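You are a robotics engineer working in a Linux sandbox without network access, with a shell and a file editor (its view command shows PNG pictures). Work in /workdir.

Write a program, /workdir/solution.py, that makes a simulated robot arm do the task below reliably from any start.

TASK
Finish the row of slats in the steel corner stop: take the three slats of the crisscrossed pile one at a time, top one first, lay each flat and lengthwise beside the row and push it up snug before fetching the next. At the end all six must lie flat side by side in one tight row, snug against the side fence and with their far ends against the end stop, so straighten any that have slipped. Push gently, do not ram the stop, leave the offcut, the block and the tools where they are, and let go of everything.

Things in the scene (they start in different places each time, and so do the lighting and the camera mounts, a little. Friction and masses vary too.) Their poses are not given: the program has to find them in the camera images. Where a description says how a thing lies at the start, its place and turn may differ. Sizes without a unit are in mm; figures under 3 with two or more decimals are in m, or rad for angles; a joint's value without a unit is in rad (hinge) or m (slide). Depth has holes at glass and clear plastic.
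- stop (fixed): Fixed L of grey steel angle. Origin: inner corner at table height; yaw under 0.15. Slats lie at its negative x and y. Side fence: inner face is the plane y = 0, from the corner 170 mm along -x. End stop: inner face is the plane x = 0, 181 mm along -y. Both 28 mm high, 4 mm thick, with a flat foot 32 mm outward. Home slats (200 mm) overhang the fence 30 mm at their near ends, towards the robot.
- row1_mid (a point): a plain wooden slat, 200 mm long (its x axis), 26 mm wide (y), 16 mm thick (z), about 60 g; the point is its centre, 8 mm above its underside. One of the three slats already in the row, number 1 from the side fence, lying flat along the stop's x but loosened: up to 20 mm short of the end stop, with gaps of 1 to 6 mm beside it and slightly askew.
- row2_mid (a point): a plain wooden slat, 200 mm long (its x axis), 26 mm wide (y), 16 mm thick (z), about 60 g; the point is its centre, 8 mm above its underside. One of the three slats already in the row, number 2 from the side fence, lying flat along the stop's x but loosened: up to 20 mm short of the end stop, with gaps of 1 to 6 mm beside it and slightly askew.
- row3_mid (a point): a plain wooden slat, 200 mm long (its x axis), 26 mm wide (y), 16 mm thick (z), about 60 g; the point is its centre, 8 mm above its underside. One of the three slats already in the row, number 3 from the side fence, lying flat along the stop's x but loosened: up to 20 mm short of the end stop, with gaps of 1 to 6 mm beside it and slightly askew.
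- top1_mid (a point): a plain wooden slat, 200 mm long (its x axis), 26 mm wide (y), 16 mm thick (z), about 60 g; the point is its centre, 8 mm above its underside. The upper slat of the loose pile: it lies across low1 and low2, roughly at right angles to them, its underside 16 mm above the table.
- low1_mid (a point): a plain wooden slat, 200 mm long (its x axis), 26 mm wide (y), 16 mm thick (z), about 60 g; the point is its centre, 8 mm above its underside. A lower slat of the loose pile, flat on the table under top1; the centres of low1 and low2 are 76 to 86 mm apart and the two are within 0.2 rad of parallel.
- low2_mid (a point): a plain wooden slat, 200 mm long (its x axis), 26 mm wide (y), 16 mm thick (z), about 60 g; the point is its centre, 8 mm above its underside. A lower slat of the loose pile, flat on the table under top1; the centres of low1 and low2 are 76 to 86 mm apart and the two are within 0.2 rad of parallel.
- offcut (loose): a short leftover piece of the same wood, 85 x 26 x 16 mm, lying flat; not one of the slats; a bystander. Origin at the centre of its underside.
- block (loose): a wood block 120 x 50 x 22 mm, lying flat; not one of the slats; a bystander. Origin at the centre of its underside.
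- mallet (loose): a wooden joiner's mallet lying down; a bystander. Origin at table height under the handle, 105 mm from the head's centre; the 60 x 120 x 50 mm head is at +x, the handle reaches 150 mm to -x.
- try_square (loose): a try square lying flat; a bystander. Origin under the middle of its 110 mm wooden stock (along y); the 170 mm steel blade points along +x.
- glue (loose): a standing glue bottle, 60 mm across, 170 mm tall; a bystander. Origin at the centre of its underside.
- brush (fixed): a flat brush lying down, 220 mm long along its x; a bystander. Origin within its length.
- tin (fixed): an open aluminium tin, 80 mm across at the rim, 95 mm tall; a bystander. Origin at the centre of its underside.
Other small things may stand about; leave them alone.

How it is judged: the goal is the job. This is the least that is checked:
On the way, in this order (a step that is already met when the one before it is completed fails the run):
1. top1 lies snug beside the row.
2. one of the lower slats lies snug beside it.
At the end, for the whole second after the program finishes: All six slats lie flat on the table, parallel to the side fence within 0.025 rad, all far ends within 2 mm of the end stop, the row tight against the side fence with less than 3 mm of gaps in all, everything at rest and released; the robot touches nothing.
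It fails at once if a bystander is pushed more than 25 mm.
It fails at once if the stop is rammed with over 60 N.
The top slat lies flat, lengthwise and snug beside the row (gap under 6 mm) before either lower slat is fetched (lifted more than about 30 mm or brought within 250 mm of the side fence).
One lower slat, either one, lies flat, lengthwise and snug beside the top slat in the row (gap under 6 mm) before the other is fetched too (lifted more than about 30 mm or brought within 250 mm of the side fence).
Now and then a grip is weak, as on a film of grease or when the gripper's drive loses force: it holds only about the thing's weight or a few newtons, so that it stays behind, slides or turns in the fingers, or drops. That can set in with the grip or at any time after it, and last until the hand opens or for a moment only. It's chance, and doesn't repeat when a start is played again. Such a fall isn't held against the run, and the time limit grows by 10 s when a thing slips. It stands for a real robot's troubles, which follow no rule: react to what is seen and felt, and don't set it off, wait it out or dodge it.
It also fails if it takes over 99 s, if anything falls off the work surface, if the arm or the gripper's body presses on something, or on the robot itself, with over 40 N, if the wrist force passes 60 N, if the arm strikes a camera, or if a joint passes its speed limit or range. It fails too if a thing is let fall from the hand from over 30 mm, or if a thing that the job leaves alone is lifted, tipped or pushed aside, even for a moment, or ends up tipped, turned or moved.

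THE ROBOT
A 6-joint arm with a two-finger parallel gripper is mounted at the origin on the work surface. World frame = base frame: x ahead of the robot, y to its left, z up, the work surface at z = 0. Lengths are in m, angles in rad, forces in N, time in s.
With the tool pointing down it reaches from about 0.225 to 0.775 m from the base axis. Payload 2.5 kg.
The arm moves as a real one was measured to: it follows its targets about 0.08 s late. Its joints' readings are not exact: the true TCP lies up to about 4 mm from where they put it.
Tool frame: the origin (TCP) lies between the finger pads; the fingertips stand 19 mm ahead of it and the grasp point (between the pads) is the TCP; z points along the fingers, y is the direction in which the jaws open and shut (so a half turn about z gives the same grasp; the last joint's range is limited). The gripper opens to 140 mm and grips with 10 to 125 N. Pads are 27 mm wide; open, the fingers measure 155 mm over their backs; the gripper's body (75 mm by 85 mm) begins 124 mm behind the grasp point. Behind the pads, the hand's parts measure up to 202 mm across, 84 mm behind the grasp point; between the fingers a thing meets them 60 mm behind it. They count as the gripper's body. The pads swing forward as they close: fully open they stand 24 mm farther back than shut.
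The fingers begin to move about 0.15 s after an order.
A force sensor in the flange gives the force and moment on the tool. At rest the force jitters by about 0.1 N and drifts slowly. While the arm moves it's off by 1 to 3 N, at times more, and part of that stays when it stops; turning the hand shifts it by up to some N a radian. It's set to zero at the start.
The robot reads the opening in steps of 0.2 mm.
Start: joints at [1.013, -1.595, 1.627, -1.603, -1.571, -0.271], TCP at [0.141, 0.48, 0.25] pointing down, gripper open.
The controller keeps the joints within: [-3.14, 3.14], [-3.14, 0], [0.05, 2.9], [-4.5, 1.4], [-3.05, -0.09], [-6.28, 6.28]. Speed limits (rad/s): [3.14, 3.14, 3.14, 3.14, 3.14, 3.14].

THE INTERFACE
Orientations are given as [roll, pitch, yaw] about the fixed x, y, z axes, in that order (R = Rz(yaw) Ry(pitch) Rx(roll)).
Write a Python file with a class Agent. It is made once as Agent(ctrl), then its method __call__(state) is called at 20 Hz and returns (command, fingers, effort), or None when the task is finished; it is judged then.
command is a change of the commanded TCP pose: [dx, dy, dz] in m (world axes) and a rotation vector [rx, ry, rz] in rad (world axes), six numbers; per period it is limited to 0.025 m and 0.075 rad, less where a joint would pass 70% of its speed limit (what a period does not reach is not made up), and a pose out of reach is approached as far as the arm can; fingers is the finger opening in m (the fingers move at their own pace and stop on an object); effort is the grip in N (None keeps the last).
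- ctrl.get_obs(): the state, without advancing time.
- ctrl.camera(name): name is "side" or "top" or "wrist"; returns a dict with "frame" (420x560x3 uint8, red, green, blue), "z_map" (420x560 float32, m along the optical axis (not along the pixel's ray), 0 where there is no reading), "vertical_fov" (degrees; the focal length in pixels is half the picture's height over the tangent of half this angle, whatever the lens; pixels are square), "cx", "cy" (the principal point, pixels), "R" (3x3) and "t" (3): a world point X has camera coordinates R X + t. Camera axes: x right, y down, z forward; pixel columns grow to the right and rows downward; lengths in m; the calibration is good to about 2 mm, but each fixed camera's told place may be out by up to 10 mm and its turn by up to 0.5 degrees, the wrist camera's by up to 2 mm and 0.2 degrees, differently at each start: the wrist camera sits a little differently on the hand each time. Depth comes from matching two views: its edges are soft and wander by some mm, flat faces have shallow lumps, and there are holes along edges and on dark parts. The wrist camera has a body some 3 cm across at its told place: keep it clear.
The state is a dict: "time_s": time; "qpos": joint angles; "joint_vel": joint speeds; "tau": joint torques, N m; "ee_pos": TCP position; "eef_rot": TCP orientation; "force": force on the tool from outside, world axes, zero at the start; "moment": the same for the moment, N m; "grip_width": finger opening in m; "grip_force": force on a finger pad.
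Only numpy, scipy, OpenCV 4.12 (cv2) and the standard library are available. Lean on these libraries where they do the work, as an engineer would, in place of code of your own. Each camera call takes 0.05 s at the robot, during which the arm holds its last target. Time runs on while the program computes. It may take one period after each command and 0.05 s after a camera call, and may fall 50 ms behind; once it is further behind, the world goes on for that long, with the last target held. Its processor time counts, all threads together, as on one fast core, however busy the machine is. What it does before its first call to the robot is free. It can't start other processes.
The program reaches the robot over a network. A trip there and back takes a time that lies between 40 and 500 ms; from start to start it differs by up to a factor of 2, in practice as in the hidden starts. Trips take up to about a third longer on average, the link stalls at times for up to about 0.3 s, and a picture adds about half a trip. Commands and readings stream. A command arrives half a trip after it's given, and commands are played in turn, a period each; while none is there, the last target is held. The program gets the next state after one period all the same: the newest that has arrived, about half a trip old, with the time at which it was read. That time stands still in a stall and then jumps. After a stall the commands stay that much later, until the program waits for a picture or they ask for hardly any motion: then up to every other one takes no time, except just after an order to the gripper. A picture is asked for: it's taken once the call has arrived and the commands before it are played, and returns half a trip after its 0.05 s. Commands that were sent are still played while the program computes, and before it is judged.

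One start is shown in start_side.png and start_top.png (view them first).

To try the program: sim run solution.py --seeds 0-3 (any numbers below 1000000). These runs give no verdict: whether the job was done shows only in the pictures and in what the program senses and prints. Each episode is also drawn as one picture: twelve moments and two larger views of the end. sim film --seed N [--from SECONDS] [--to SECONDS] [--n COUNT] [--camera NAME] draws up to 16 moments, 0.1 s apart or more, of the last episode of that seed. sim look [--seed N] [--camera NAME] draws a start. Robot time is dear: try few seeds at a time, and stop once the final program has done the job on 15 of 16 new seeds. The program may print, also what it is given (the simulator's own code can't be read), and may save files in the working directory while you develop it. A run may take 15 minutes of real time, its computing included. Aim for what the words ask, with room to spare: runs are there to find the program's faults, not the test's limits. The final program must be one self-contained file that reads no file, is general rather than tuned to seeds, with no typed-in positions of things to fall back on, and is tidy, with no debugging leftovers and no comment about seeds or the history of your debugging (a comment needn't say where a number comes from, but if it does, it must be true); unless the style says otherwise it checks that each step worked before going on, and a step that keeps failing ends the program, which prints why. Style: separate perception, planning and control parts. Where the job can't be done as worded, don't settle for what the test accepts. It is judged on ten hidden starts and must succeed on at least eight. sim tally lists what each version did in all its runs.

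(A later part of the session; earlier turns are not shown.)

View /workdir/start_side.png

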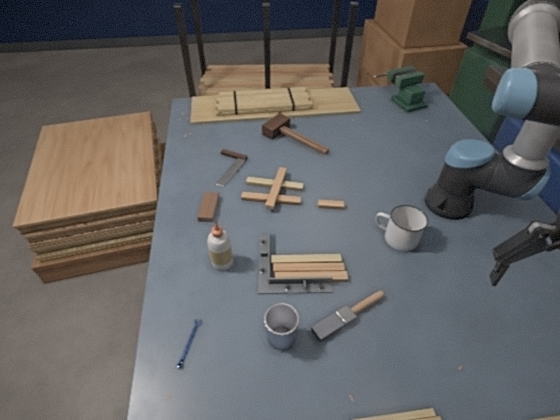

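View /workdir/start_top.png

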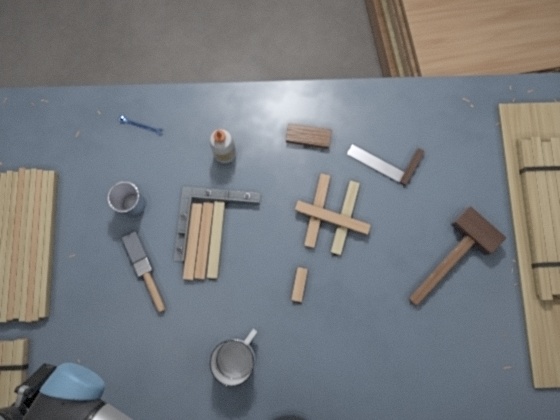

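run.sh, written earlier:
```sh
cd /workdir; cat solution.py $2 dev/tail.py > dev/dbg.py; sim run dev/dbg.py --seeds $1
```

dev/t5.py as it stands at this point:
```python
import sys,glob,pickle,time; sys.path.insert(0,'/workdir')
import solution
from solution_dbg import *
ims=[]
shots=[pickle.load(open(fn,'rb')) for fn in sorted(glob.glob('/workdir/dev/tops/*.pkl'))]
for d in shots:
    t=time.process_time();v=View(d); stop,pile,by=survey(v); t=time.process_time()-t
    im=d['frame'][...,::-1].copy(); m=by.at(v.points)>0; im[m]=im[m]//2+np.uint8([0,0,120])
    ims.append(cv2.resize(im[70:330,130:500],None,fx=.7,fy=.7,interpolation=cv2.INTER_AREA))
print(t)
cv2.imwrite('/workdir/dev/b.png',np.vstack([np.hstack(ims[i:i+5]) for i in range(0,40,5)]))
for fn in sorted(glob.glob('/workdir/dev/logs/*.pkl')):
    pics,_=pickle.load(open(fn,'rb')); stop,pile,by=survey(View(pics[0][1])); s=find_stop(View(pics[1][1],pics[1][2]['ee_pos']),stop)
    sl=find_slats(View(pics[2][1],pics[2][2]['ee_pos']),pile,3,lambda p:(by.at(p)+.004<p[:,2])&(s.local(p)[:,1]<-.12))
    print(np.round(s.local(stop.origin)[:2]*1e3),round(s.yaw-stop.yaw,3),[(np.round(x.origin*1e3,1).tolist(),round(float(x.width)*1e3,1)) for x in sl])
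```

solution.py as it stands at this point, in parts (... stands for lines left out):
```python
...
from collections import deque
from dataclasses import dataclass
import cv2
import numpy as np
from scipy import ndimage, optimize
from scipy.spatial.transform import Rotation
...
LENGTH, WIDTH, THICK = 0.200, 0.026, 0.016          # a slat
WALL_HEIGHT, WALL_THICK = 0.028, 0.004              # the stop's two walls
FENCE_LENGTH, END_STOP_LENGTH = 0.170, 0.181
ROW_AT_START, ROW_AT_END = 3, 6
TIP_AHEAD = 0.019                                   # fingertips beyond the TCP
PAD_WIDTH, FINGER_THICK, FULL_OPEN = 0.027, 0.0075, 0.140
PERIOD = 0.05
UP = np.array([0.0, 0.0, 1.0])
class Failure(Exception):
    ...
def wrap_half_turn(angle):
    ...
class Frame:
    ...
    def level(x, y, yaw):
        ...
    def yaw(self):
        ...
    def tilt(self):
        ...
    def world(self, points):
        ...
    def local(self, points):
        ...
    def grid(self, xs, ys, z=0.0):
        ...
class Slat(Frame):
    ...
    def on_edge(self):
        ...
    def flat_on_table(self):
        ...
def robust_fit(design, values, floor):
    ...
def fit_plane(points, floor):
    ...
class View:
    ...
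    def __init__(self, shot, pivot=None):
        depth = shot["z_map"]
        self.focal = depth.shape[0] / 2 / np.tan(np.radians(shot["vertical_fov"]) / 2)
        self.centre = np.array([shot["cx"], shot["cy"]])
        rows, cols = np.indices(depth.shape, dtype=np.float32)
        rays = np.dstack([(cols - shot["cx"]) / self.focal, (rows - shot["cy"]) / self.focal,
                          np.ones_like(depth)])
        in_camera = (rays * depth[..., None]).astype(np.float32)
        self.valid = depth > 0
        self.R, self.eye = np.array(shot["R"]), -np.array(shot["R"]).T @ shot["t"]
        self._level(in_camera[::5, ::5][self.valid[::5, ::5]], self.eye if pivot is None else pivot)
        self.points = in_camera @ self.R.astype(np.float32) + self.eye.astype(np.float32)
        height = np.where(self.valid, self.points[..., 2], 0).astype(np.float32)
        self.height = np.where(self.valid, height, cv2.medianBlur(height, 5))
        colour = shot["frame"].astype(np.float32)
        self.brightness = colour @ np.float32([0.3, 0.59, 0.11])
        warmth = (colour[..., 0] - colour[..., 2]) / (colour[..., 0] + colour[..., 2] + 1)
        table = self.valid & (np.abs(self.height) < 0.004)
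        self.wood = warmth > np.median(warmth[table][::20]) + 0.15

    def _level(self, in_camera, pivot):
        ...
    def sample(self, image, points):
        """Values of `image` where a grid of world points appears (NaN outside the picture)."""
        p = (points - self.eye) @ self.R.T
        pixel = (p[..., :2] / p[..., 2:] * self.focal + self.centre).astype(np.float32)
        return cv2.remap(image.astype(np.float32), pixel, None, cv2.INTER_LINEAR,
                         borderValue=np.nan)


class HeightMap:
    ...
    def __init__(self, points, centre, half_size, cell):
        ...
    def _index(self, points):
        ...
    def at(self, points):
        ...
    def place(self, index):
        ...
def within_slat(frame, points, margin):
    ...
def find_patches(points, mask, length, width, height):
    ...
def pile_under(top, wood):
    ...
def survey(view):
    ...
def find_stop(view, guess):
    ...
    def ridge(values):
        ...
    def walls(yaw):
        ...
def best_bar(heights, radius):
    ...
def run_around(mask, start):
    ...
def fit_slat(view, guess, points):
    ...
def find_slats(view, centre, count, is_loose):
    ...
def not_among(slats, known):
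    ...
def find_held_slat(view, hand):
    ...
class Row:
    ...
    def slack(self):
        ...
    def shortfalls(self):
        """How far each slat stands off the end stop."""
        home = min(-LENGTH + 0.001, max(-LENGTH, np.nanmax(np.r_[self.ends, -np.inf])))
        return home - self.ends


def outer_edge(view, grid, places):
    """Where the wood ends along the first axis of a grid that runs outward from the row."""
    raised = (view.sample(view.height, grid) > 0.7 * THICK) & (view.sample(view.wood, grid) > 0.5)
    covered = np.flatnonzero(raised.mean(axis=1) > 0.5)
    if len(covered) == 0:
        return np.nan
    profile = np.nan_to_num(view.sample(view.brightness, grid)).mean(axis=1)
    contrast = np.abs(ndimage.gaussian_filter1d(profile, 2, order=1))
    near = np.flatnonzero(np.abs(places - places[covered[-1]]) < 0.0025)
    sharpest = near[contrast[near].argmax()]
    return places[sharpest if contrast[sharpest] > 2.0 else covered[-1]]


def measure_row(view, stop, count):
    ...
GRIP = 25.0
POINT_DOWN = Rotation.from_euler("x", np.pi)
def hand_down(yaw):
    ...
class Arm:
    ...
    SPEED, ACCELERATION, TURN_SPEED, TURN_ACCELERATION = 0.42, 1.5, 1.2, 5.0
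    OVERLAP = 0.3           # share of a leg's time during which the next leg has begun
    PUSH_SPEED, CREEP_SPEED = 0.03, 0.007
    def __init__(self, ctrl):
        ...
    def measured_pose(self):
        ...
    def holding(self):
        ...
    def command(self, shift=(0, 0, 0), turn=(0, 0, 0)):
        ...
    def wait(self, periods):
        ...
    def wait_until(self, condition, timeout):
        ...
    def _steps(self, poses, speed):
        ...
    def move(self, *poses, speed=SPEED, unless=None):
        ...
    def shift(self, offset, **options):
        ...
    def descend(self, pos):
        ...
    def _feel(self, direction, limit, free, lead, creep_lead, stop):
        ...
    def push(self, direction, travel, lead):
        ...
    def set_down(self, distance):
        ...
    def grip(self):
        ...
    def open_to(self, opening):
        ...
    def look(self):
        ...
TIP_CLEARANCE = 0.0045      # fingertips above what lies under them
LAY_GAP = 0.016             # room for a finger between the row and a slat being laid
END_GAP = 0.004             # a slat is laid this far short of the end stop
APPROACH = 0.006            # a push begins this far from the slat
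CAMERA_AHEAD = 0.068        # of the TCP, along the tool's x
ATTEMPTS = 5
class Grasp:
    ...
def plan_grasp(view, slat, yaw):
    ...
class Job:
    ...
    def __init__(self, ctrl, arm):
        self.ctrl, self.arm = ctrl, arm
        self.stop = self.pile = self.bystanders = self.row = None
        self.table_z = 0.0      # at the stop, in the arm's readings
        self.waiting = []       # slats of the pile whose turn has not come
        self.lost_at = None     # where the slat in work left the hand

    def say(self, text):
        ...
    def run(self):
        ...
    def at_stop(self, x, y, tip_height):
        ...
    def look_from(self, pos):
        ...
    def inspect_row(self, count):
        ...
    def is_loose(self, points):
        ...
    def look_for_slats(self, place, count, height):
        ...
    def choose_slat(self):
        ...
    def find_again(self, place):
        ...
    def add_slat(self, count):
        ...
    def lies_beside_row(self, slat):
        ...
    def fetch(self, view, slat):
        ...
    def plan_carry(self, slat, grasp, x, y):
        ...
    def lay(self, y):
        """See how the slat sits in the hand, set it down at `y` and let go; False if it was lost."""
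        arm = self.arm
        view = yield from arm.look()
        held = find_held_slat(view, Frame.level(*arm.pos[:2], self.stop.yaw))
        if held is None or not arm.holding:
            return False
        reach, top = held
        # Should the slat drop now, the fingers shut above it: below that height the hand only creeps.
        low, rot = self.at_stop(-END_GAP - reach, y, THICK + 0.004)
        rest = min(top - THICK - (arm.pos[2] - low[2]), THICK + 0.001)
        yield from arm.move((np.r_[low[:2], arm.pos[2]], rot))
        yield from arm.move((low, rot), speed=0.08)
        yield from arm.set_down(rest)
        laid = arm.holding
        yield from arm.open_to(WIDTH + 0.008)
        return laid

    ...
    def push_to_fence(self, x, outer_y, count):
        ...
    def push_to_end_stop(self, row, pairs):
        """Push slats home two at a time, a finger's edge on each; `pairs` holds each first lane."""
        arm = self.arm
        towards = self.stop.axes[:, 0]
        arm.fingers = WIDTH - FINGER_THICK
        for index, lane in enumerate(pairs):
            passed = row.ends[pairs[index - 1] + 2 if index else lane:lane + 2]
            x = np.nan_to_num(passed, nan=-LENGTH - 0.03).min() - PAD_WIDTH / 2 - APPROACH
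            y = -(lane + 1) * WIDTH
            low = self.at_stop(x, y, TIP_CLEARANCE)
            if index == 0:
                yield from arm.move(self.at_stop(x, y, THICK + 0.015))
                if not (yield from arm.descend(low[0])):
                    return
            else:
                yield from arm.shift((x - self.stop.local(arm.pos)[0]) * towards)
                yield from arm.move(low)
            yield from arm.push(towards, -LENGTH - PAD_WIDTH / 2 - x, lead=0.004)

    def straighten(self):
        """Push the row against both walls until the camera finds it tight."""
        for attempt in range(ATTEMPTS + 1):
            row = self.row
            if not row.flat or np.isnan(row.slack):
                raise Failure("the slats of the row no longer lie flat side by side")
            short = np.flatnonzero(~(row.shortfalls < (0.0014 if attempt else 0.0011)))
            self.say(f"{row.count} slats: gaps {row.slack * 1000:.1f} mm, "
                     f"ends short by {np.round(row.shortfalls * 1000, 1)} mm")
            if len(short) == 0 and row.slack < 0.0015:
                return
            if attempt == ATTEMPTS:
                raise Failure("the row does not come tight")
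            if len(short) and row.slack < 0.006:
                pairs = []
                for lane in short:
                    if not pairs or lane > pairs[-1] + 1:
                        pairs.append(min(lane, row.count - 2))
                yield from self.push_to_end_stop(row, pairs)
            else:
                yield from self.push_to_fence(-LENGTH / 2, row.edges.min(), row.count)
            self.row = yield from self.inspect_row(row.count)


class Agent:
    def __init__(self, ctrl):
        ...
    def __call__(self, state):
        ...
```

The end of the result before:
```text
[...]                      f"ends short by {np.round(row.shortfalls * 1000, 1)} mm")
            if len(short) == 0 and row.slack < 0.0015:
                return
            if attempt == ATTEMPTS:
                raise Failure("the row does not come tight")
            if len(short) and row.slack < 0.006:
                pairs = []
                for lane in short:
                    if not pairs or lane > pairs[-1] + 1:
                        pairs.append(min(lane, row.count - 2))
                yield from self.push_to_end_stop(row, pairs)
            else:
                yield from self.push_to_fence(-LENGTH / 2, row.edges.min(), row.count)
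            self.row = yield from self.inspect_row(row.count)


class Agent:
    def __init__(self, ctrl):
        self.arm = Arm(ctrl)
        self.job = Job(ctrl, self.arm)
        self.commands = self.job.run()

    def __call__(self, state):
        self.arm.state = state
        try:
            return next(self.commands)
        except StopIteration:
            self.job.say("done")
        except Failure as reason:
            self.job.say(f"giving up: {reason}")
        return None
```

```bash
cd /workdir; python3 - <<'E'
s=open('solution.py').read()
def rep(a,b):
    global s
    assert s.count(a)==1,a
    s=s.replace(a,b)
rep('''"""How far each slat stands off the end stop."""
''','''"""How far each slat stands off the end stop.

        A slat that seems to reach into the stop shows the measurement's bias, which is taken out.
        """
''')
rep("# Should the slat drop now, the fingers shut above it: below that height the hand only creeps.",
"# If the slat drops, the fingers shut and could land on it: so creep from just above its height.")
open('solution.py','w').write(s)
E
sim run solution.py --seeds 2000-2007
```

```text
seed 2000: ran (66.79 s, 0.07 s of it while the program computed)
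  peaks (forces smoothed over 0.04 s; joint_speed as a share of its limit): {'wrist_N': 20.21, 'joint_speed': 0.38}
  printed:
     19.6 s  4 slats: gaps -0.7 mm, ends short by [ 7.5  8.  15.   2.3] mm
     27.0 s  4 slats: gaps -0.7 mm, ends short by [-0.8 -1.8  0.5  0.3] mm
     42.4 s  5 slats: gaps -0.5 mm, ends short by [-0.8 -1.   0.3  0.5  4.3] mm
     46.6 s  5 slats: gaps -0.5 mm, ends short by [-1.  -1.3  0.3  0.3  0.5] mm
     61.3 s  6 slats: gaps -0.2 mm, ends short by [-1.  -1.3  0.3  0.3  0.5  3.8] mm
     65.4 s  6 slats: gaps -0.2 mm, ends short by [-0.5 -1.   0.3  0.3  0.3  0.3] mm
     65.4 s  done
seed 2001: ran (68.31 s, 0.08 s of it while the program computed)
  peaks (forces smoothed over 0.04 s; joint_speed as a share of its limit): {'wrist_N': 23.59, 'joint_speed': 0.41}
  printed:
     19.6 s  4 slats: gaps -0.5 mm, ends short by [11.8 15.3 17.8  2.8] mm
     29.4 s  4 slats: gaps -0.5 mm, ends short by [ 0.   0.  -0.3  0.3] mm
     43.6 s  5 slats: gaps -0.7 mm, ends short by [0.  0.  0.  0.3 4.3] mm
     48.2 s  5 slats: gaps -0.7 mm, ends short by [0.3 0.  0.  0.3 0.5] mm
     62.3 s  6 slats: gaps -0.7 mm, ends short by [0.3 0.  0.3 0.3 0.5 4.3] mm
     66.9 s  6 slats: gaps -0.7 mm, ends short by [0.3 0.  0.3 0.3 0.5 0.8] mm
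     66.9 s  done
seed 2002: ran (66.13 s, 0.14 s of it while the program computed)
  peaks (forces smoothed over 0.04 s; joint_speed as a share of its limit): {'wrist_N': 21.82, 'joint_speed': 0.45}
  printed:
     19.6 s  4 slats: gaps -0.2 mm, ends short by [ 8.3  4.5 18.8  4. ] mm
     27.1 s  4 slats: gaps -0.2 mm, ends short by [0.5 0.  0.5 0.3] mm
     41.3 s  5 slats: gaps -0.2 mm, ends short by [0.3 0.  0.3 0.3 4.5] mm
     45.6 s  5 slats: gaps 0.0 mm, ends short by [0.5 0.5 0.5 0.3 0.5] mm
     60.4 s  6 slats: gaps -0.2 mm, ends short by [0.3 0.  0.3 0.  0.5 4. ] mm
     64.7 s  6 slats: gaps 0.0 mm, ends short by [0.3 0.  0.3 0.3 0.3 0.3] mm
     64.7 s  done
seed 2003: ran (65.22 s, 0.09 s of it while the program computed)
  peaks (forces smoothed over 0.04 s; joint_speed as a share of its limit): {'wrist_N': 24.56, 'joint_speed': 0.38}
  printed:
     18.7 s  4 slats: gaps -0.5 mm, ends short by [ 2.5 15.  13.8  2.8] mm
     26.7 s  4 slats: gaps -0.5 mm, ends short by [0.  0.  0.3 0.3] mm
     40.2 s  5 slats: gaps -0.5 mm, ends short by [0.3 0.  0.3 0.3 3.5] mm
     44.8 s  5 slats: gaps -0.5 mm, ends short by [0.  0.  0.3 0.  0.3] mm
     59.5 s  6 slats: gaps -0.5 mm, ends short by [0.  0.  0.  0.  0.3 4. ] mm
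     63.8 s  6 slats: gaps -0.5 mm, ends short by [0.  0.  0.  0.  0.  0.3] mm
     63.8 s  done
seed 2004: ran (62.99 s, 0.16 s of it while the program computed)
  peaks (forces smoothed over 0.04 s; joint_speed as a share of its limit): {'wrist_N': 24.43, 'joint_speed': 0.44}
  printed:
     18.3 s  4 slats: gaps -0.2 mm, ends short by [ 9.8 16.  12.8  3.5] mm
     25.7 s  4 slats: gaps -0.2 mm, ends short by [0.  0.  0.3 0.5] mm
     39.5 s  5 slats: gaps -0.7 mm, ends short by [0.3 0.  0.3 0.3 3.5] mm
     43.5 s  5 slats: gaps -0.5 mm, ends short by [0.5 0.  0.8 0.8 0.8] mm
     57.5 s  6 slats: gaps -0.7 mm, ends short by [0.  0.  0.  0.3 0.3 4.5] mm
     61.6 s  6 slats: gaps -0.5 mm, ends short by [0.3 0.  0.5 0.  0.3 0.5] mm
     61.6 s  done
seed 2005: ran (66.19 s, 0.12 s of it while the program computed)
  peaks (forces smoothed over 0.04 s; joint_speed as a share of its limit): {'wrist_N': 24.38, 'joint_speed': 0.46}
  printed:
     19.7 s  4 slats: gaps 0.0 mm, ends short by [19.5 19.5  8.8  3.8] mm
     27.7 s  4 slats: gaps 0.0 mm, ends short by [0.5 0.  0.3 0. ] mm
     41.9 s  5 slats: gaps -0.2 mm, ends short by [0.3 0.  0.3 0.3 3.5] mm
     46.0 s  5 slats: gaps -0.2 mm, ends short by [0.3 0.3 0.3 0.  0.3] mm
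     60.7 s  6 slats: gaps -0.2 mm, ends short by [0.3 0.  0.  0.  0.3 3.5] mm
     64.8 s  6 slats: gaps -0.5 mm, ends short by [0.  0.  0.  0.  0.3 0.3] mm
     64.8 s  done
seed 2006: ran (64.14 s, 0.12 s of it while the program computed)
  peaks (forces smoothed over 0.04 s; joint_speed as a share of its limit): {'wrist_N': 20.3, 'joint_speed': 0.43}
  printed:
     18.9 s  4 slats: gaps -1.0 mm, ends short by [14.   2.3  4.   1.5] mm
     26.1 s  4 slats: gaps -0.7 mm, ends short by [ 0.  -0.3 -0.3 -0.3] mm
     39.7 s  5 slats: gaps -0.7 mm, ends short by [0.3 0.  0.  0.  3.5] mm
     44.0 s  5 slats: gaps -0.7 mm, ends short by [ 0.  -0.3 -0.3 -0.3 -0.3] mm
     58.4 s  6 slats: gaps -0.7 mm, ends short by [ 0.  -0.3  0.  -0.3  0.   3.8] mm
     62.7 s  6 slats: gaps -1.0 mm, ends short by [0.3 0.  0.  0.  0.  0. ] mm
     62.7 s  done
seed 2007: ran (68.4 s, 0.19 s of it while the program computed)
  peaks (forces smoothed over 0.04 s; joint_speed as a share of its limit): {'wrist_N': 26.2, 'joint_speed': 0.44}
  printed:
     18.9 s  4 slats: gaps -0.2 mm, ends short by [14.3  7.3  2.8  3. ] mm
     25.9 s  4 slats: gaps -0.2 mm, ends short by [0.  0.  0.  0.3] mm
     30.1 s  the slat is not in the hand; looking for it
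     43.6 s  5 slats: gaps 0.0 mm, ends short by [0.  0.3 0.3 0.3 4. ] mm
     47.8 s  5 slats: gaps 0.0 mm, ends short by [0.3 0.3 0.3 0.  0.3] mm
     62.7 s  6 slats: gaps -0.2 mm, ends short by [0.  0.5 0.5 0.3 0.5 4. ] mm
     67.0 s  6 slats: gaps -0.2 mm, ends short by [0.  0.3 0.3 0.3 0.3 0.3] mm
     67.0 s  done
seed 2000 drawn, picture: /workdir/pics/film_62_2000.png
seed 2001 drawn, picture: /workdir/pics/film_62_2001.png
seed 2002 drawn, picture: /workdir/pics/film_62_2002.png
seed 2003 drawn, picture: /workdir/pics/film_62_2003.png
seed 2004 drawn, picture: /workdir/pics/film_62_2004.png
seed 2005 drawn, picture: /workdir/pics/film_62_2005.png
seed 2006 drawn, picture: /workdir/pics/film_62_2006.png
seed 2007 drawn, picture: /workdir/pics/film_62_2007.png
8 run
```

View /workdir/pics/film_62_2000.png

```bash
cd /workdir; sim film --seed 2007 --from 28.8 --to 33.3 --n 12 --camera wrist
```

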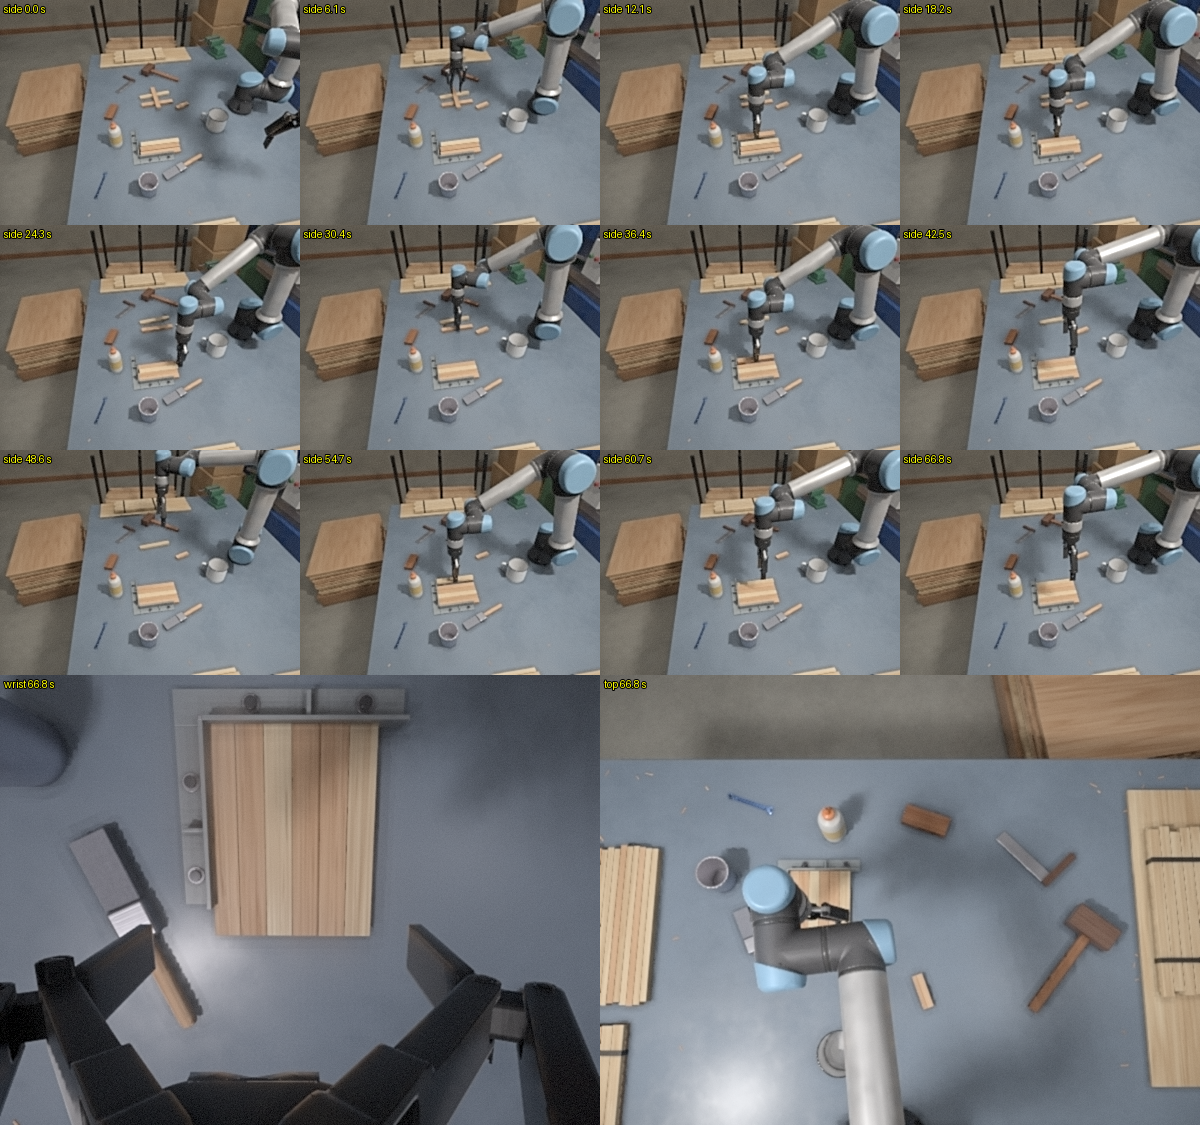

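```text
picture: /workdir/pics/part_0_2007.png
```

View /workdir/pics/part_0_2007.png

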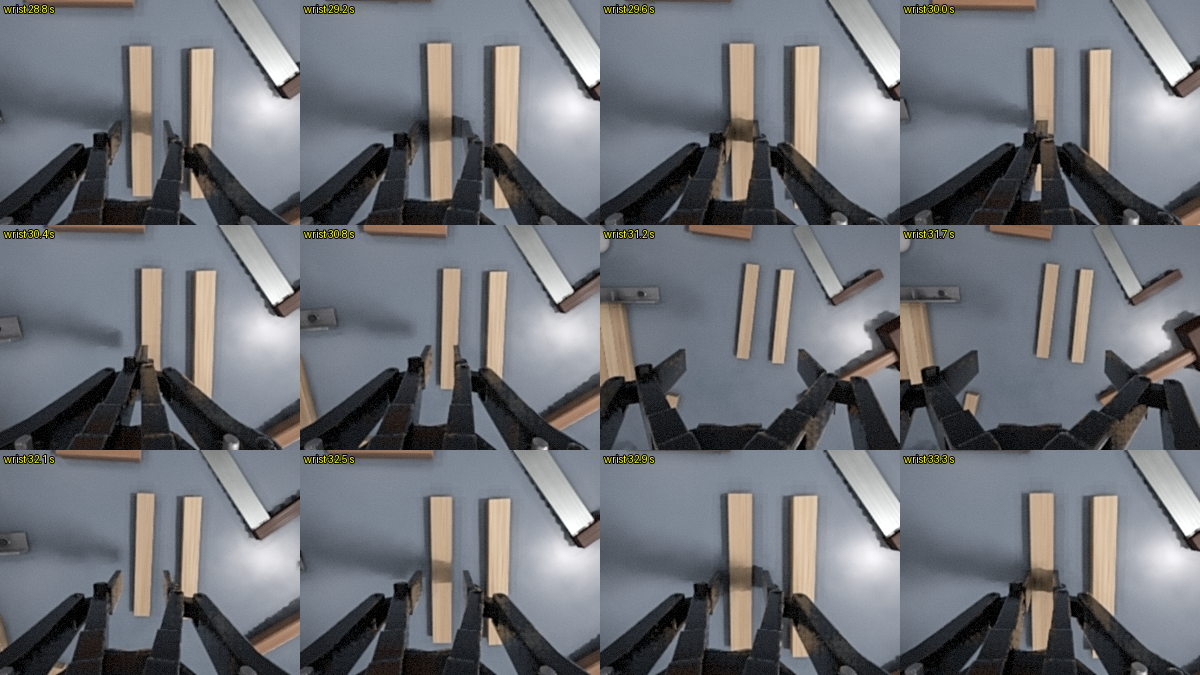

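```bash
cd /workdir; python3 - <<'E'
s=open('solution.py').read()
def rep(a,b):
    global s
    assert s.count(a)==1,a
    s=s.replace(a,b)
rep("""        colour = shot["frame"].astype(np.float32)
        self.brightness = colour @ np.float32([0.3, 0.59, 0.11])
""","""        self.colour = colour = shot["frame"].astype(np.float32)
""")
rep("borderValue=np.nan)","borderValue=(np.nan,) * 3)")
rep("""    profile = np.nan_to_num(view.sample(view.brightness, grid)).mean(axis=1)
    contrast = np.abs(ndimage.gaussian_filter1d(profile, 2, order=1))
""","""    profile = np.nan_to_num(view.sample(view.colour, grid)).mean(axis=1)
    contrast = np.linalg.norm(ndimage.gaussian_filter1d(profile, 2, axis=0, order=1), axis=1)
""")
rep("""        A slat that seems to reach into the stop shows the measurement's bias, which is taken out.
        \"\"\"
        home = min(-LENGTH + 0.001, max(-LENGTH, np.nanmax(np.r_[self.ends, -np.inf])))
        return home - self.ends
""","""        If most seem to reach into the stop, that is the measurement's bias and is taken out.
        \"\"\"
        shortfalls = np.nan_to_num(-LENGTH - self.ends, nan=np.inf)
        return shortfalls - np.clip(np.median(shortfalls), -0.001, 0.0)
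""")
rep("""        \"\"\"Push the row against both walls until the camera finds it tight.\"\"\"
""","""        \"\"\"Push each new lane against the end stop, and go on until the camera finds the row tight.\"\"\"
""")
rep("""            short = np.flatnonzero(~(row.shortfalls < (0.0014 if attempt else 0.0011)))
""","""            short = [lane for lane in range(row.count)
                     if lane not in self.pushed_home or row.shortfalls[lane] > 0.0013]
""")
rep("if len(short) == 0 and","if not short and")
rep("if len(short) and","if short and")
rep("""lead=0.004)
""","""lead=0.004)
            self.pushed_home |= {lane, lane + 1}
""")
rep("""left the hand
""","""left the hand
        self.pushed_home = set()    # lanes that have been pushed against the end stop
""")
open('solution.py','w').write(s)
E
sh dev/run.sh 2000
cat > dev/t6.py <<'E'
import sys,glob,pickle; sys.path.insert(0,'/workdir')
from solution import *
np.set_printoptions(precision=1,suppress=True,linewidth=200)
for fn in sorted(glob.glob('/workdir/dev/logs/*.pkl')):
    pics,_=pickle.load(open(fn,'rb')); stop,pile,by=survey(View(pics[0][1])); v=View(pics[-1][1],pics[-1][2]['ee_pos']); s=find_stop(v,stop); r=measure_row(v,s,6)
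    print(r.edges*1e3,r.ends*1e3)
xs=np.arange(-.193,-.207,-.001)
for y in(-.013,-.039,-.065):
    g=s.grid(xs,np.arange(y-.006,y+.006,.001),THICK); print(v.sample(v.colour,g).mean(1).T, v.sample(v.height,g).mean(1)*1e3,v.sample(v.wood,g).mean(1),sep='\n')
E
python3 dev/t6.py
```

```text
seed 2000: ran (67.0 s, 0.17 s of it while the program computed)
  peaks (forces smoothed over 0.04 s; joint_speed as a share of its limit): {'wrist_N': 20.58, 'joint_speed': 0.38}
  printed:
     19.7 s  4 slats: gaps -0.7 mm, ends short by [ 7.5  9.8 15.3  3. ] mm
     27.2 s  4 slats: gaps -1.0 mm, ends short by [-1.3  0.   0.   0.3] mm
     42.6 s  5 slats: gaps -0.5 mm, ends short by [-1.   0.   0.   0.   3.5] mm
     46.7 s  5 slats: gaps -0.5 mm, ends short by [-0.3 -0.5  0.   0.   0.3] mm
     61.5 s  6 slats: gaps -0.2 mm, ends short by [-1.6 -0.1  0.1 -0.1  0.1  3.4] mm
     65.6 s  6 slats: gaps -0.2 mm, ends short by [-0.8  0.   0.   0.   0.   0.3] mm
     65.6 s  done
    /workdir/dev/logs/16617138.pkl
seed 2000 drawn, picture: /workdir/pics/film_63_2000.png
1 run
[-155.5 -155.5] [-199.8 -199.8 -199.8 -200.  -200.  -200. ]
[-155.3 -155.3] [-200.  -200.  -200.  -199.8 -200.  -200.2]
[-156.  -155.8] [-200.2 -200.2 -200.  -200.  -200.  -200. ]
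[-155.3 -154.8] [-199.  -199.  -199.2 -199.2 -199.5 -199.5]
[-156.5 -156.3] [-200.2 -200.2 -200.2 -200.5 -200.8 -200.8]
[-156.3 -156.5] [-200.8 -200.5 -200.2 -200.2 -200.5 -200. ]
[-156.  -155.8] [-200.2 -200.  -200.  -200.  -199.8 -200.2]
[-155.5 -155.8] [-199.8 -199.5 -199.8 -199.5 -199.8 -199.8]
[-155.5 -155.3] [-199.8 -199.8 -199.5 -199.5 -200.  -199.8]
[-155.3 -155.5] [-200.  -199.8 -200.  -199.8 -200.  -199.8]
[-155.3 -155. ] [-199.2 -199.  -199.  -199.  -199.  -199.2]
[-155.5 -155.8] [-198.5 -199.2 -199.2 -199.2 -199.2 -199.5]
[[176.5 176.1 174.9 174.8 172.7 169.  162.6 155.4 151.  149.9 151.9 156.5 161.7 164.3]
 [150.3 149.9 149.2 150.  150.1 150.  147.8 145.1 144.7 146.6 150.2 155.7 161.1 163.9]
 [132.  131.8 131.5 133.6 135.6 138.8 140.6 142.1 145.4 149.8 155.1 161.6 167.4 170.1]]
[16.3 16.2 15.8 16.1 16.  15.5 12.7  7.4  3.   0.7  0.2  0.3  0.  -0.2]
[1.  1.  1.  1.  1.  1.  0.3 0.  0.  0.  0.  0.  0.  0. ]
[[166.9 167.1 166.7 166.  164.8 160.2 149.2 136.9 129.4 126.1 126.6 129.4 132.1 134. ]
 [138.1 138.4 138.2 138.8 139.8 138.8 132.9 125.8 123.  123.3 126.2 130.2 133.5 135.5]
 [118.  118.7 119.1 120.8 124.1 126.6 125.2 122.8 123.9 127.2 132.  137.  140.8 143.1]]
[16.2 16.2 16.4 15.7 14.3  9.   2.8  0.7  0.1 -0.1 -0.4 -0.4 -0.3 -0.5]
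[1.  1.  1.  1.  1.  1.  1.  0.2 0.  0.  0.  0.  0.  0. ]
[[185.5 185.8 186.  186.5 186.2 182.7 161.3 134.6 122.4 118.6 120.2 123.2 125.1 126.7]
 [168.  168.5 169.  169.9 171.1 169.6 151.1 127.6 118.2 116.7 119.9 123.9 126.5 128.5]
 [149.9 150.4 151.3 153.1 156.2 157.8 143.  124.1 118.6 120.1 125.5 130.6 133.7 136. ]]
[16.1 15.9 16.  15.8 15.4 12.4  5.8  1.9  0.4  0.3  0.3  0.1 -0.   0. ]
[1.  1.  1.  1.  1.  0.7 0.  0.  0.  0.  0.  0.  0.  0. ]
```

```bash
cd /workdir; python3 - <<'E'
s=open('solution.py').read()
def rep(a,b):
    global s
    assert s.count(a)==1,a
    s=s.replace(a,b)
rep("""            short = [lane for lane""","""            # Glare can shift an edge in the picture: ask for less margin once pushing again has not helped.
            end_limit, gap_limit = (0.0013, 0.0015) if attempt < 2 else (0.0019, 0.0025)
            short = [lane for lane""")
rep("> 0.0013]","> end_limit]")
rep("row.slack < 0.0015:","row.slack < gap_limit:")
open('solution.py','w').write(s)
E
sim run solution.py --seeds 3000-3007 | grep -v -E '[45] slats|drawn'
```

```text
seed 3000: ran (64.26 s, 0.14 s of it while the program computed)
  peaks (forces smoothed over 0.04 s; joint_speed as a share of its limit): {'wrist_N': 21.82, 'joint_speed': 0.46}
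  printed:
     58.8 s  6 slats: gaps -0.5 mm, ends short by [ 0.  -0.3  0.  -0.3  0.3  3.8] mm
     62.9 s  6 slats: gaps -0.5 mm, ends short by [ 0.   0.   0.  -0.3  0.   0. ] mm
     62.9 s  done
seed 3001: ran (63.73 s, 0.08 s of it while the program computed)
  peaks (forces smoothed over 0.04 s; joint_speed as a share of its limit): {'wrist_N': 21.43, 'joint_speed': 0.38}
  printed:
     58.0 s  6 slats: gaps -0.7 mm, ends short by [-0.  -0.  -0.  -0.   0.5  4. ] mm
     62.4 s  6 slats: gaps -0.7 mm, ends short by [-0.3 -0.3 -0.3 -0.3 -0.  -0. ] mm
     62.4 s  done
seed 3002: ran (63.13 s, 0.05 s of it while the program computed)
  peaks (forces smoothed over 0.04 s; joint_speed as a share of its limit): {'wrist_N': 21.01, 'joint_speed': 0.47}
  printed:
     57.6 s  6 slats: gaps -0.7 mm, ends short by [0.  0.  0.  0.  0.  3.8] mm
     61.8 s  6 slats: gaps -0.7 mm, ends short by [ 0.  -0.3  0.   0.   0.   0. ] mm
     61.8 s  done
seed 3003: ran (65.78 s, 0.12 s of it while the program computed)
  peaks (forces smoothed over 0.04 s; joint_speed as a share of its limit): {'wrist_N': 23.15, 'joint_speed': 0.45}
  printed:
     59.9 s  6 slats: gaps -1.0 mm, ends short by [-0.5 -0.5 -0.  -0.  -0.   3. ] mm
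     64.4 s  6 slats: gaps -1.0 mm, ends short by [-0.3 -0.3 -0.3 -0.3 -0.  -0. ] mm
     64.4 s  done
seed 3004: ran (67.86 s)
  peaks (forces smoothed over 0.04 s; joint_speed as a share of its limit): {'wrist_N': 19.0, 'joint_speed': 0.44}
  printed:
     62.0 s  6 slats: gaps -0.5 mm, ends short by [-0.3 -0.3  0.   0.   0.   3.3] mm
     66.5 s  6 slats: gaps -0.7 mm, ends short by [0. 0. 0. 0. 0. 0.] mm
     66.5 s  done
seed 3005: ran (67.02 s, 0.07 s of it while the program computed)
  peaks (forces smoothed over 0.04 s; joint_speed as a share of its limit): {'wrist_N': 24.2, 'joint_speed': 0.48}
  printed:
     61.3 s  6 slats: gaps -0.5 mm, ends short by [0.  0.  0.  0.  0.3 3.8] mm
     65.6 s  6 slats: gaps -0.5 mm, ends short by [0.3 0.  0.  0.  0.3 0. ] mm
     65.6 s  done
seed 3006: ran (68.1 s, 0.07 s of it while the program computed)
  peaks (forces smoothed over 0.04 s; joint_speed as a share of its limit): {'wrist_N': 25.06, 'joint_speed': 0.38}
  printed:
     62.3 s  6 slats: gaps -0.2 mm, ends short by [0.  0.  0.  0.  0.3 3.5] mm
     66.7 s  6 slats: gaps -0.5 mm, ends short by [0.3 0.  0.3 0.  0.  0. ] mm
     66.7 s  done
seed 3007: ran (65.61 s, 0.05 s of it while the program computed)
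  peaks (forces smoothed over 0.04 s; joint_speed as a share of its limit): {'wrist_N': 23.65, 'joint_speed': 0.46}
  printed:
     60.0 s  6 slats: gaps -0.2 mm, ends short by [0.  0.  0.  0.  0.  3.5] mm
     64.2 s  6 slats: gaps 0.0 mm, ends short by [ 0.3  0.  -0.3  0.   0.  -0.3] mm
     64.2 s  done
8 run
```

```bash
cd /workdir; sim run solution.py --seeds 3008-3015 | grep -v -E '[45] slats: |drawn'; sim tally solution.py
python3 - <<'E'
import cv2,glob,numpy as np
ims=[cv2.imread(glob.glob('/workdir/pics/film_*_%d.png'%s)[0]) for s in range(3000,3016)]
c=[np.hstack([i[675:975,160:420],cv2.resize(i[675:1125,600:1200],(400,300),interpolation=cv2.INTER_AREA)]) for i in ims]
for k in (0,1): cv2.imwrite('/workdir/dev/end%d.png'%k,np.vstack([np.hstack(c[8*k+i:8*k+i+2]) for i in range(0,8,2)]))
E
```

View /workdir/dev/end0.png

View /workdir/dev/end1.png

```text
seed 3008: ran (67.78 s, 0.2 s of it while the program computed)
  peaks (forces smoothed over 0.04 s; joint_speed as a share of its limit): {'wrist_N': 24.67, 'joint_speed': 0.38}
  printed:
     62.1 s  6 slats: gaps 0.3 mm, ends short by [0.  0.  0.  0.  0.  2.3] mm
     66.4 s  6 slats: gaps 0.0 mm, ends short by [0.3 0.3 0.  0.  0.3 0. ] mm
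     66.4 s  done
seed 3009: ran (69.98 s, 0.07 s of it while the program computed)
  peaks (forces smoothed over 0.04 s; joint_speed as a share of its limit): {'wrist_N': 21.12, 'joint_speed': 0.39}
  printed:
     64.0 s  6 slats: gaps 0.0 mm, ends short by [-0.1 -0.1 -0.1  0.1  0.4  3.6] mm
     68.5 s  6 slats: gaps 0.0 mm, ends short by [-0.4 -0.1 -0.1  0.1  0.4  0.1] mm
     68.5 s  done
seed 3010: ran (64.98 s, 0.12 s of it while the program computed)
  peaks (forces smoothed over 0.04 s; joint_speed as a share of its limit): {'wrist_N': 20.4, 'joint_speed': 0.37}
  printed:
     59.6 s  6 slats: gaps -0.5 mm, ends short by [ 0.1 -0.1 -0.6 -0.4  0.1  2.4] mm
     63.6 s  6 slats: gaps -0.5 mm, ends short by [ 0.4 -0.1 -0.1 -0.4  0.4  0.1] mm
     63.6 s  done
seed 3011: ran (62.25 s, 0.15 s of it while the program computed)
  peaks (forces smoothed over 0.04 s; joint_speed as a share of its limit): {'wrist_N': 20.02, 'joint_speed': 0.47}
  printed:
     57.1 s  6 slats: gaps 0.0 mm, ends short by [0.3 0.3 0.5 0.3 0.3 3.3] mm
     60.9 s  6 slats: gaps -0.2 mm, ends short by [0.5 0.5 0.5 0.3 0.3 0.3] mm
     60.9 s  done
seed 3012: ran (65.13 s, 0.06 s of it while the program computed)
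  peaks (forces smoothed over 0.04 s; joint_speed as a share of its limit): {'wrist_N': 21.69, 'joint_speed': 0.39}
  printed:
     59.6 s  6 slats: gaps -0.2 mm, ends short by [ 0.3  0.  -0.8  0.   0.3  3.3] mm
     63.7 s  6 slats: gaps -0.5 mm, ends short by [0.5 0.3 0.3 0.3 0.5 0.5] mm
     63.7 s  done
seed 3013: ran (62.73 s, 0.06 s of it while the program computed)
  peaks (forces smoothed over 0.04 s; joint_speed as a share of its limit): {'wrist_N': 18.78, 'joint_speed': 0.38}
  printed:
     57.1 s  6 slats: gaps -0.7 mm, ends short by [ 0.2 -0.  -0.  -0.  -0.   3.3] mm
     61.4 s  6 slats: gaps -0.7 mm, ends short by [-0.  -0.  -0.3 -0.  -0.  -0. ] mm
     61.4 s  done
seed 3014: ran (60.97 s, 0.12 s of it while the program computed)
  peaks (forces smoothed over 0.04 s; joint_speed as a share of its limit): {'wrist_N': 21.36, 'joint_speed': 0.42}
  printed:
     55.4 s  6 slats: gaps -0.2 mm, ends short by [ 0.1 -0.1 -0.1 -0.1  0.1  3.4] mm
     59.6 s  6 slats: gaps -0.5 mm, ends short by [ 0.3 -0.3  0.   0.   0.3  0. ] mm
     59.6 s  done
seed 3015: ran (64.93 s, 0.12 s of it while the program computed)
  peaks (forces smoothed over 0.04 s; joint_speed as a share of its limit): {'wrist_N': 22.66, 'joint_speed': 0.46}
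  printed:
     59.1 s  6 slats: gaps -0.7 mm, ends short by [-0.1 -0.1 -0.1  0.4  0.1  3.4] mm
     63.5 s  6 slats: gaps -1.0 mm, ends short by [ 0.  -0.3 -0.3  0.   0.   0. ] mm
     63.5 s  done
8 run
version 1, dev/probe.py: 2 runs, on seeds 0-1; peak wrist force 2 N, highest fall 0 mm, largest shift of a thing to be left alone 0 mm
version 2, dev/exp.py: 1 runs, on seeds 2; peak wrist force 46 N, highest fall 0 mm, largest shift of a thing to be left alone 0 mm
version 3, dev/dbg.py: 1 runs, on seeds 3; peak wrist force 19 N, highest fall 0 mm, largest shift of a thing to be left alone 0 mm
version 4, dev/dbg.py: 5 runs, on seeds 4-8; peak wrist force 23 N, highest fall 0 mm, largest shift of a thing to be left alone 0 mm
version 5, dev/dbg.py: 3 runs, on seeds 9-11; peak wrist force 25 N, highest fall 24 mm, largest shift of a thing to be left alone 0 mm
version 6, dev/top.py: 40 runs, on seeds 100-139; peak wrist force 0 N, highest fall 0 mm, largest shift of a thing to be left alone 0 mm
version 7, dev/dbg.py: 2 runs, on seeds 108,128; peak wrist force 24 N, highest fall 19 mm, largest shift of a thing to be left alone 0 mm
version 8, solution.py: 8 runs, on seeds 2000-2007; peak wrist force 26 N, highest fall 0 mm, largest shift of a thing to be left alone 0 mm
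version 9, dev/dbg.py: 1 runs, on seeds 2000; peak wrist force 21 N, highest fall 0 mm, largest shift of a thing to be left alone 0 mm
version 10, solution.py as it stands: 16 runs, on seeds 3000-3015; peak wrist force 25 N, highest fall 0 mm, largest shift of a thing to be left alone 0 mm
```

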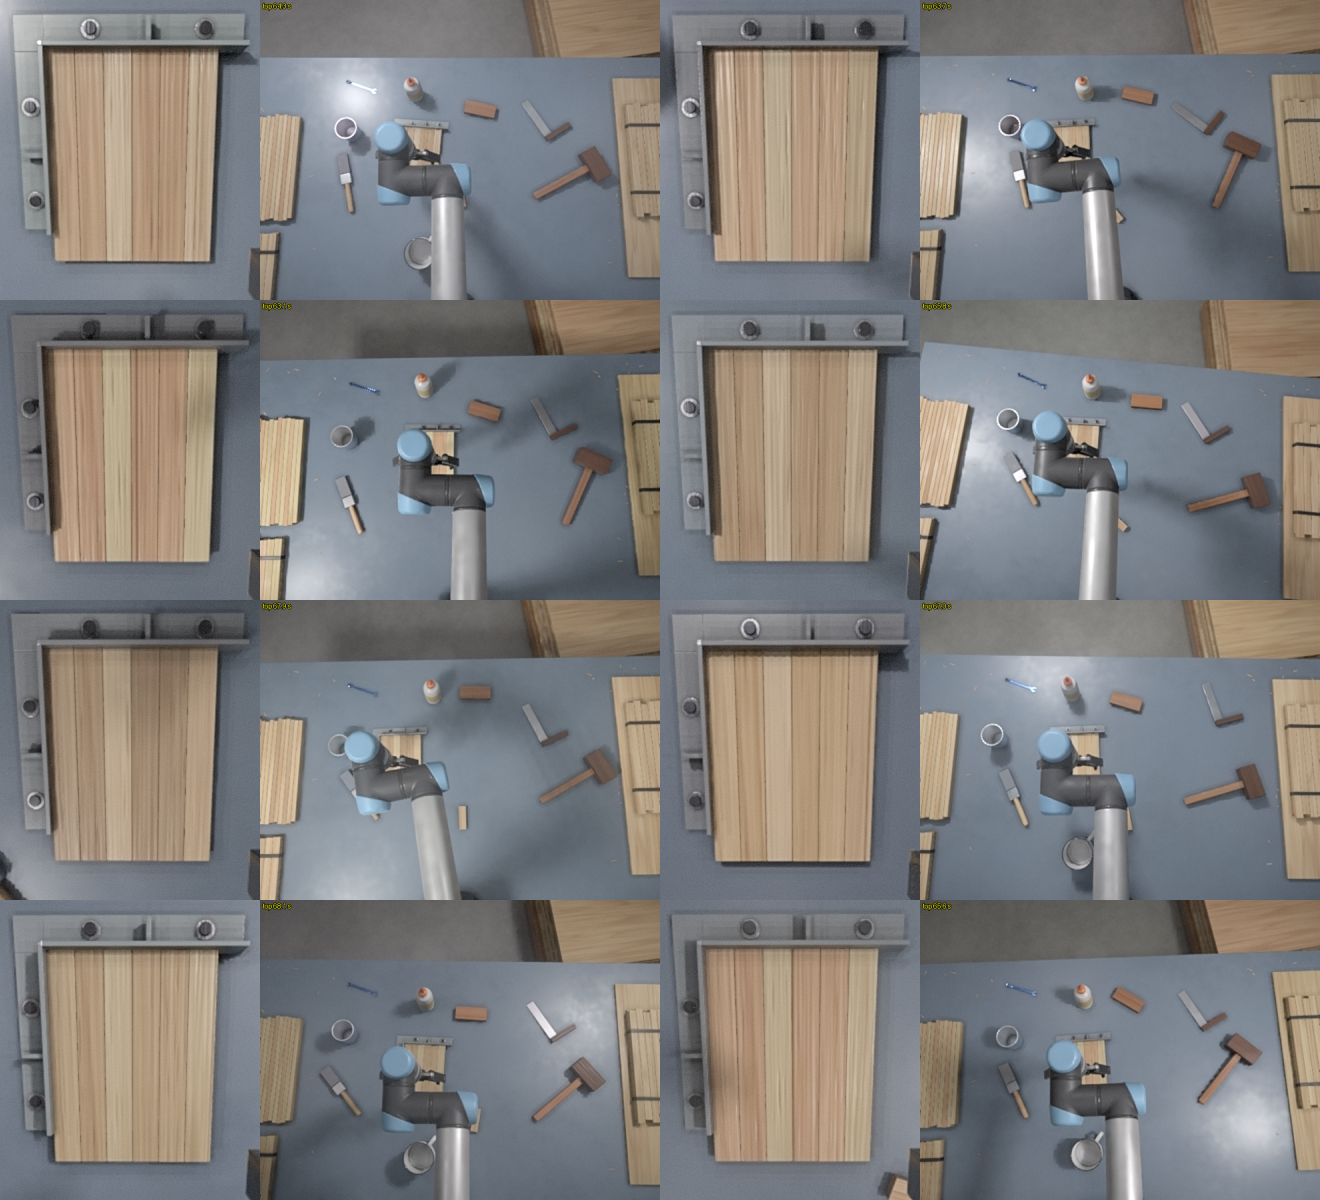

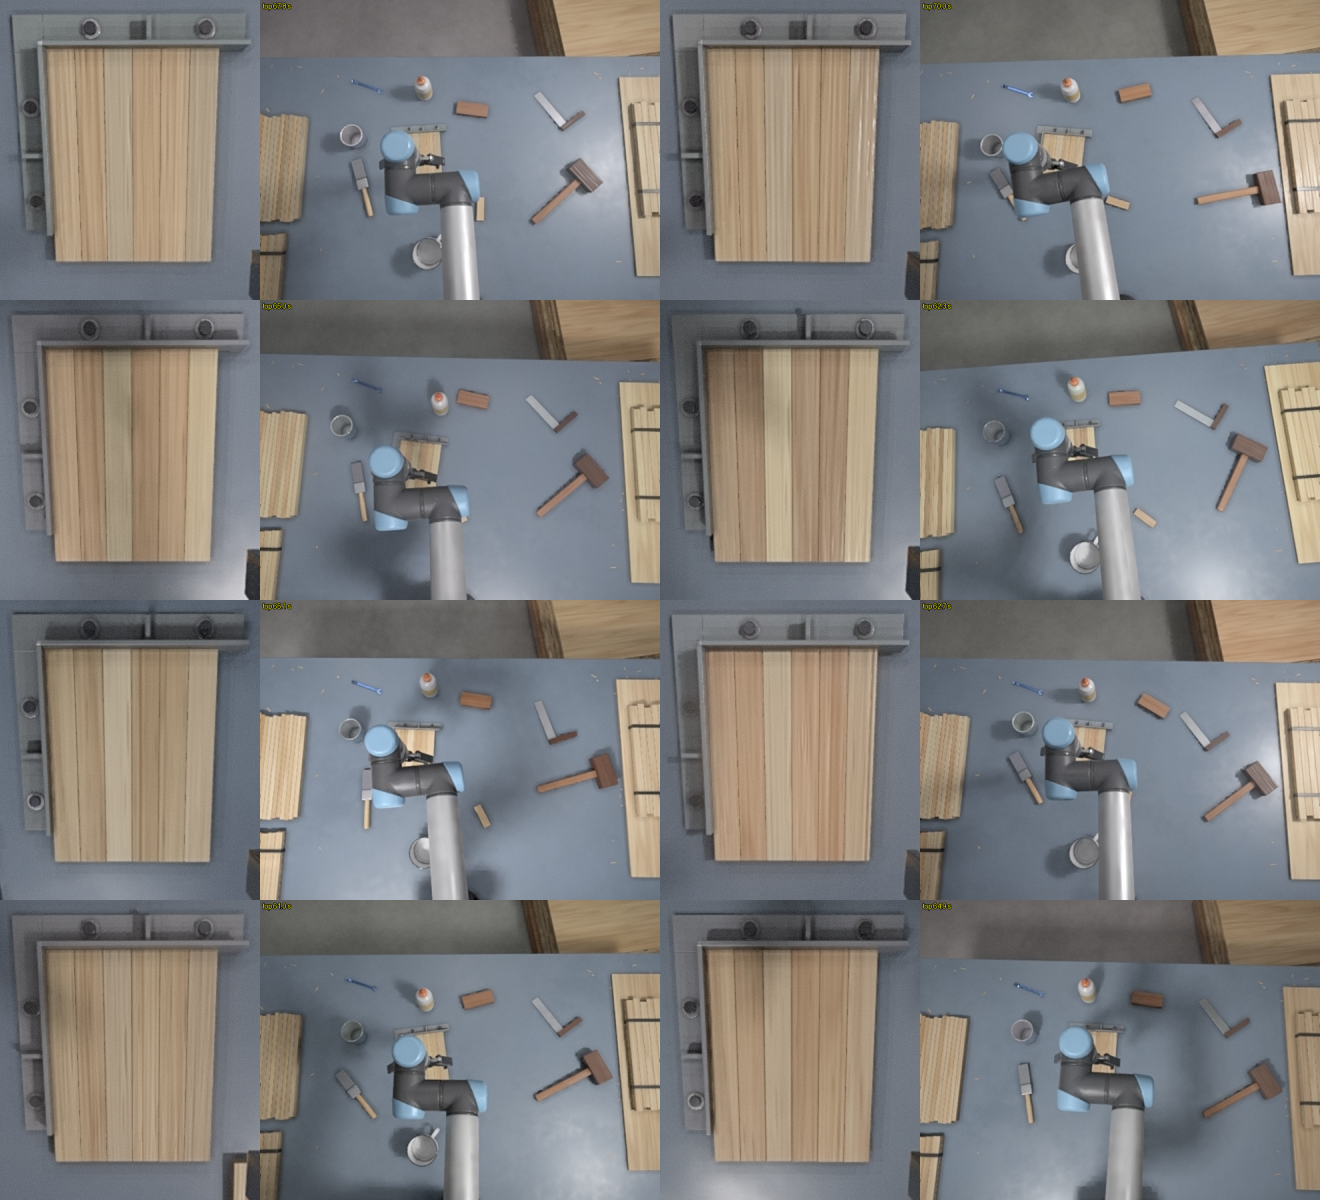

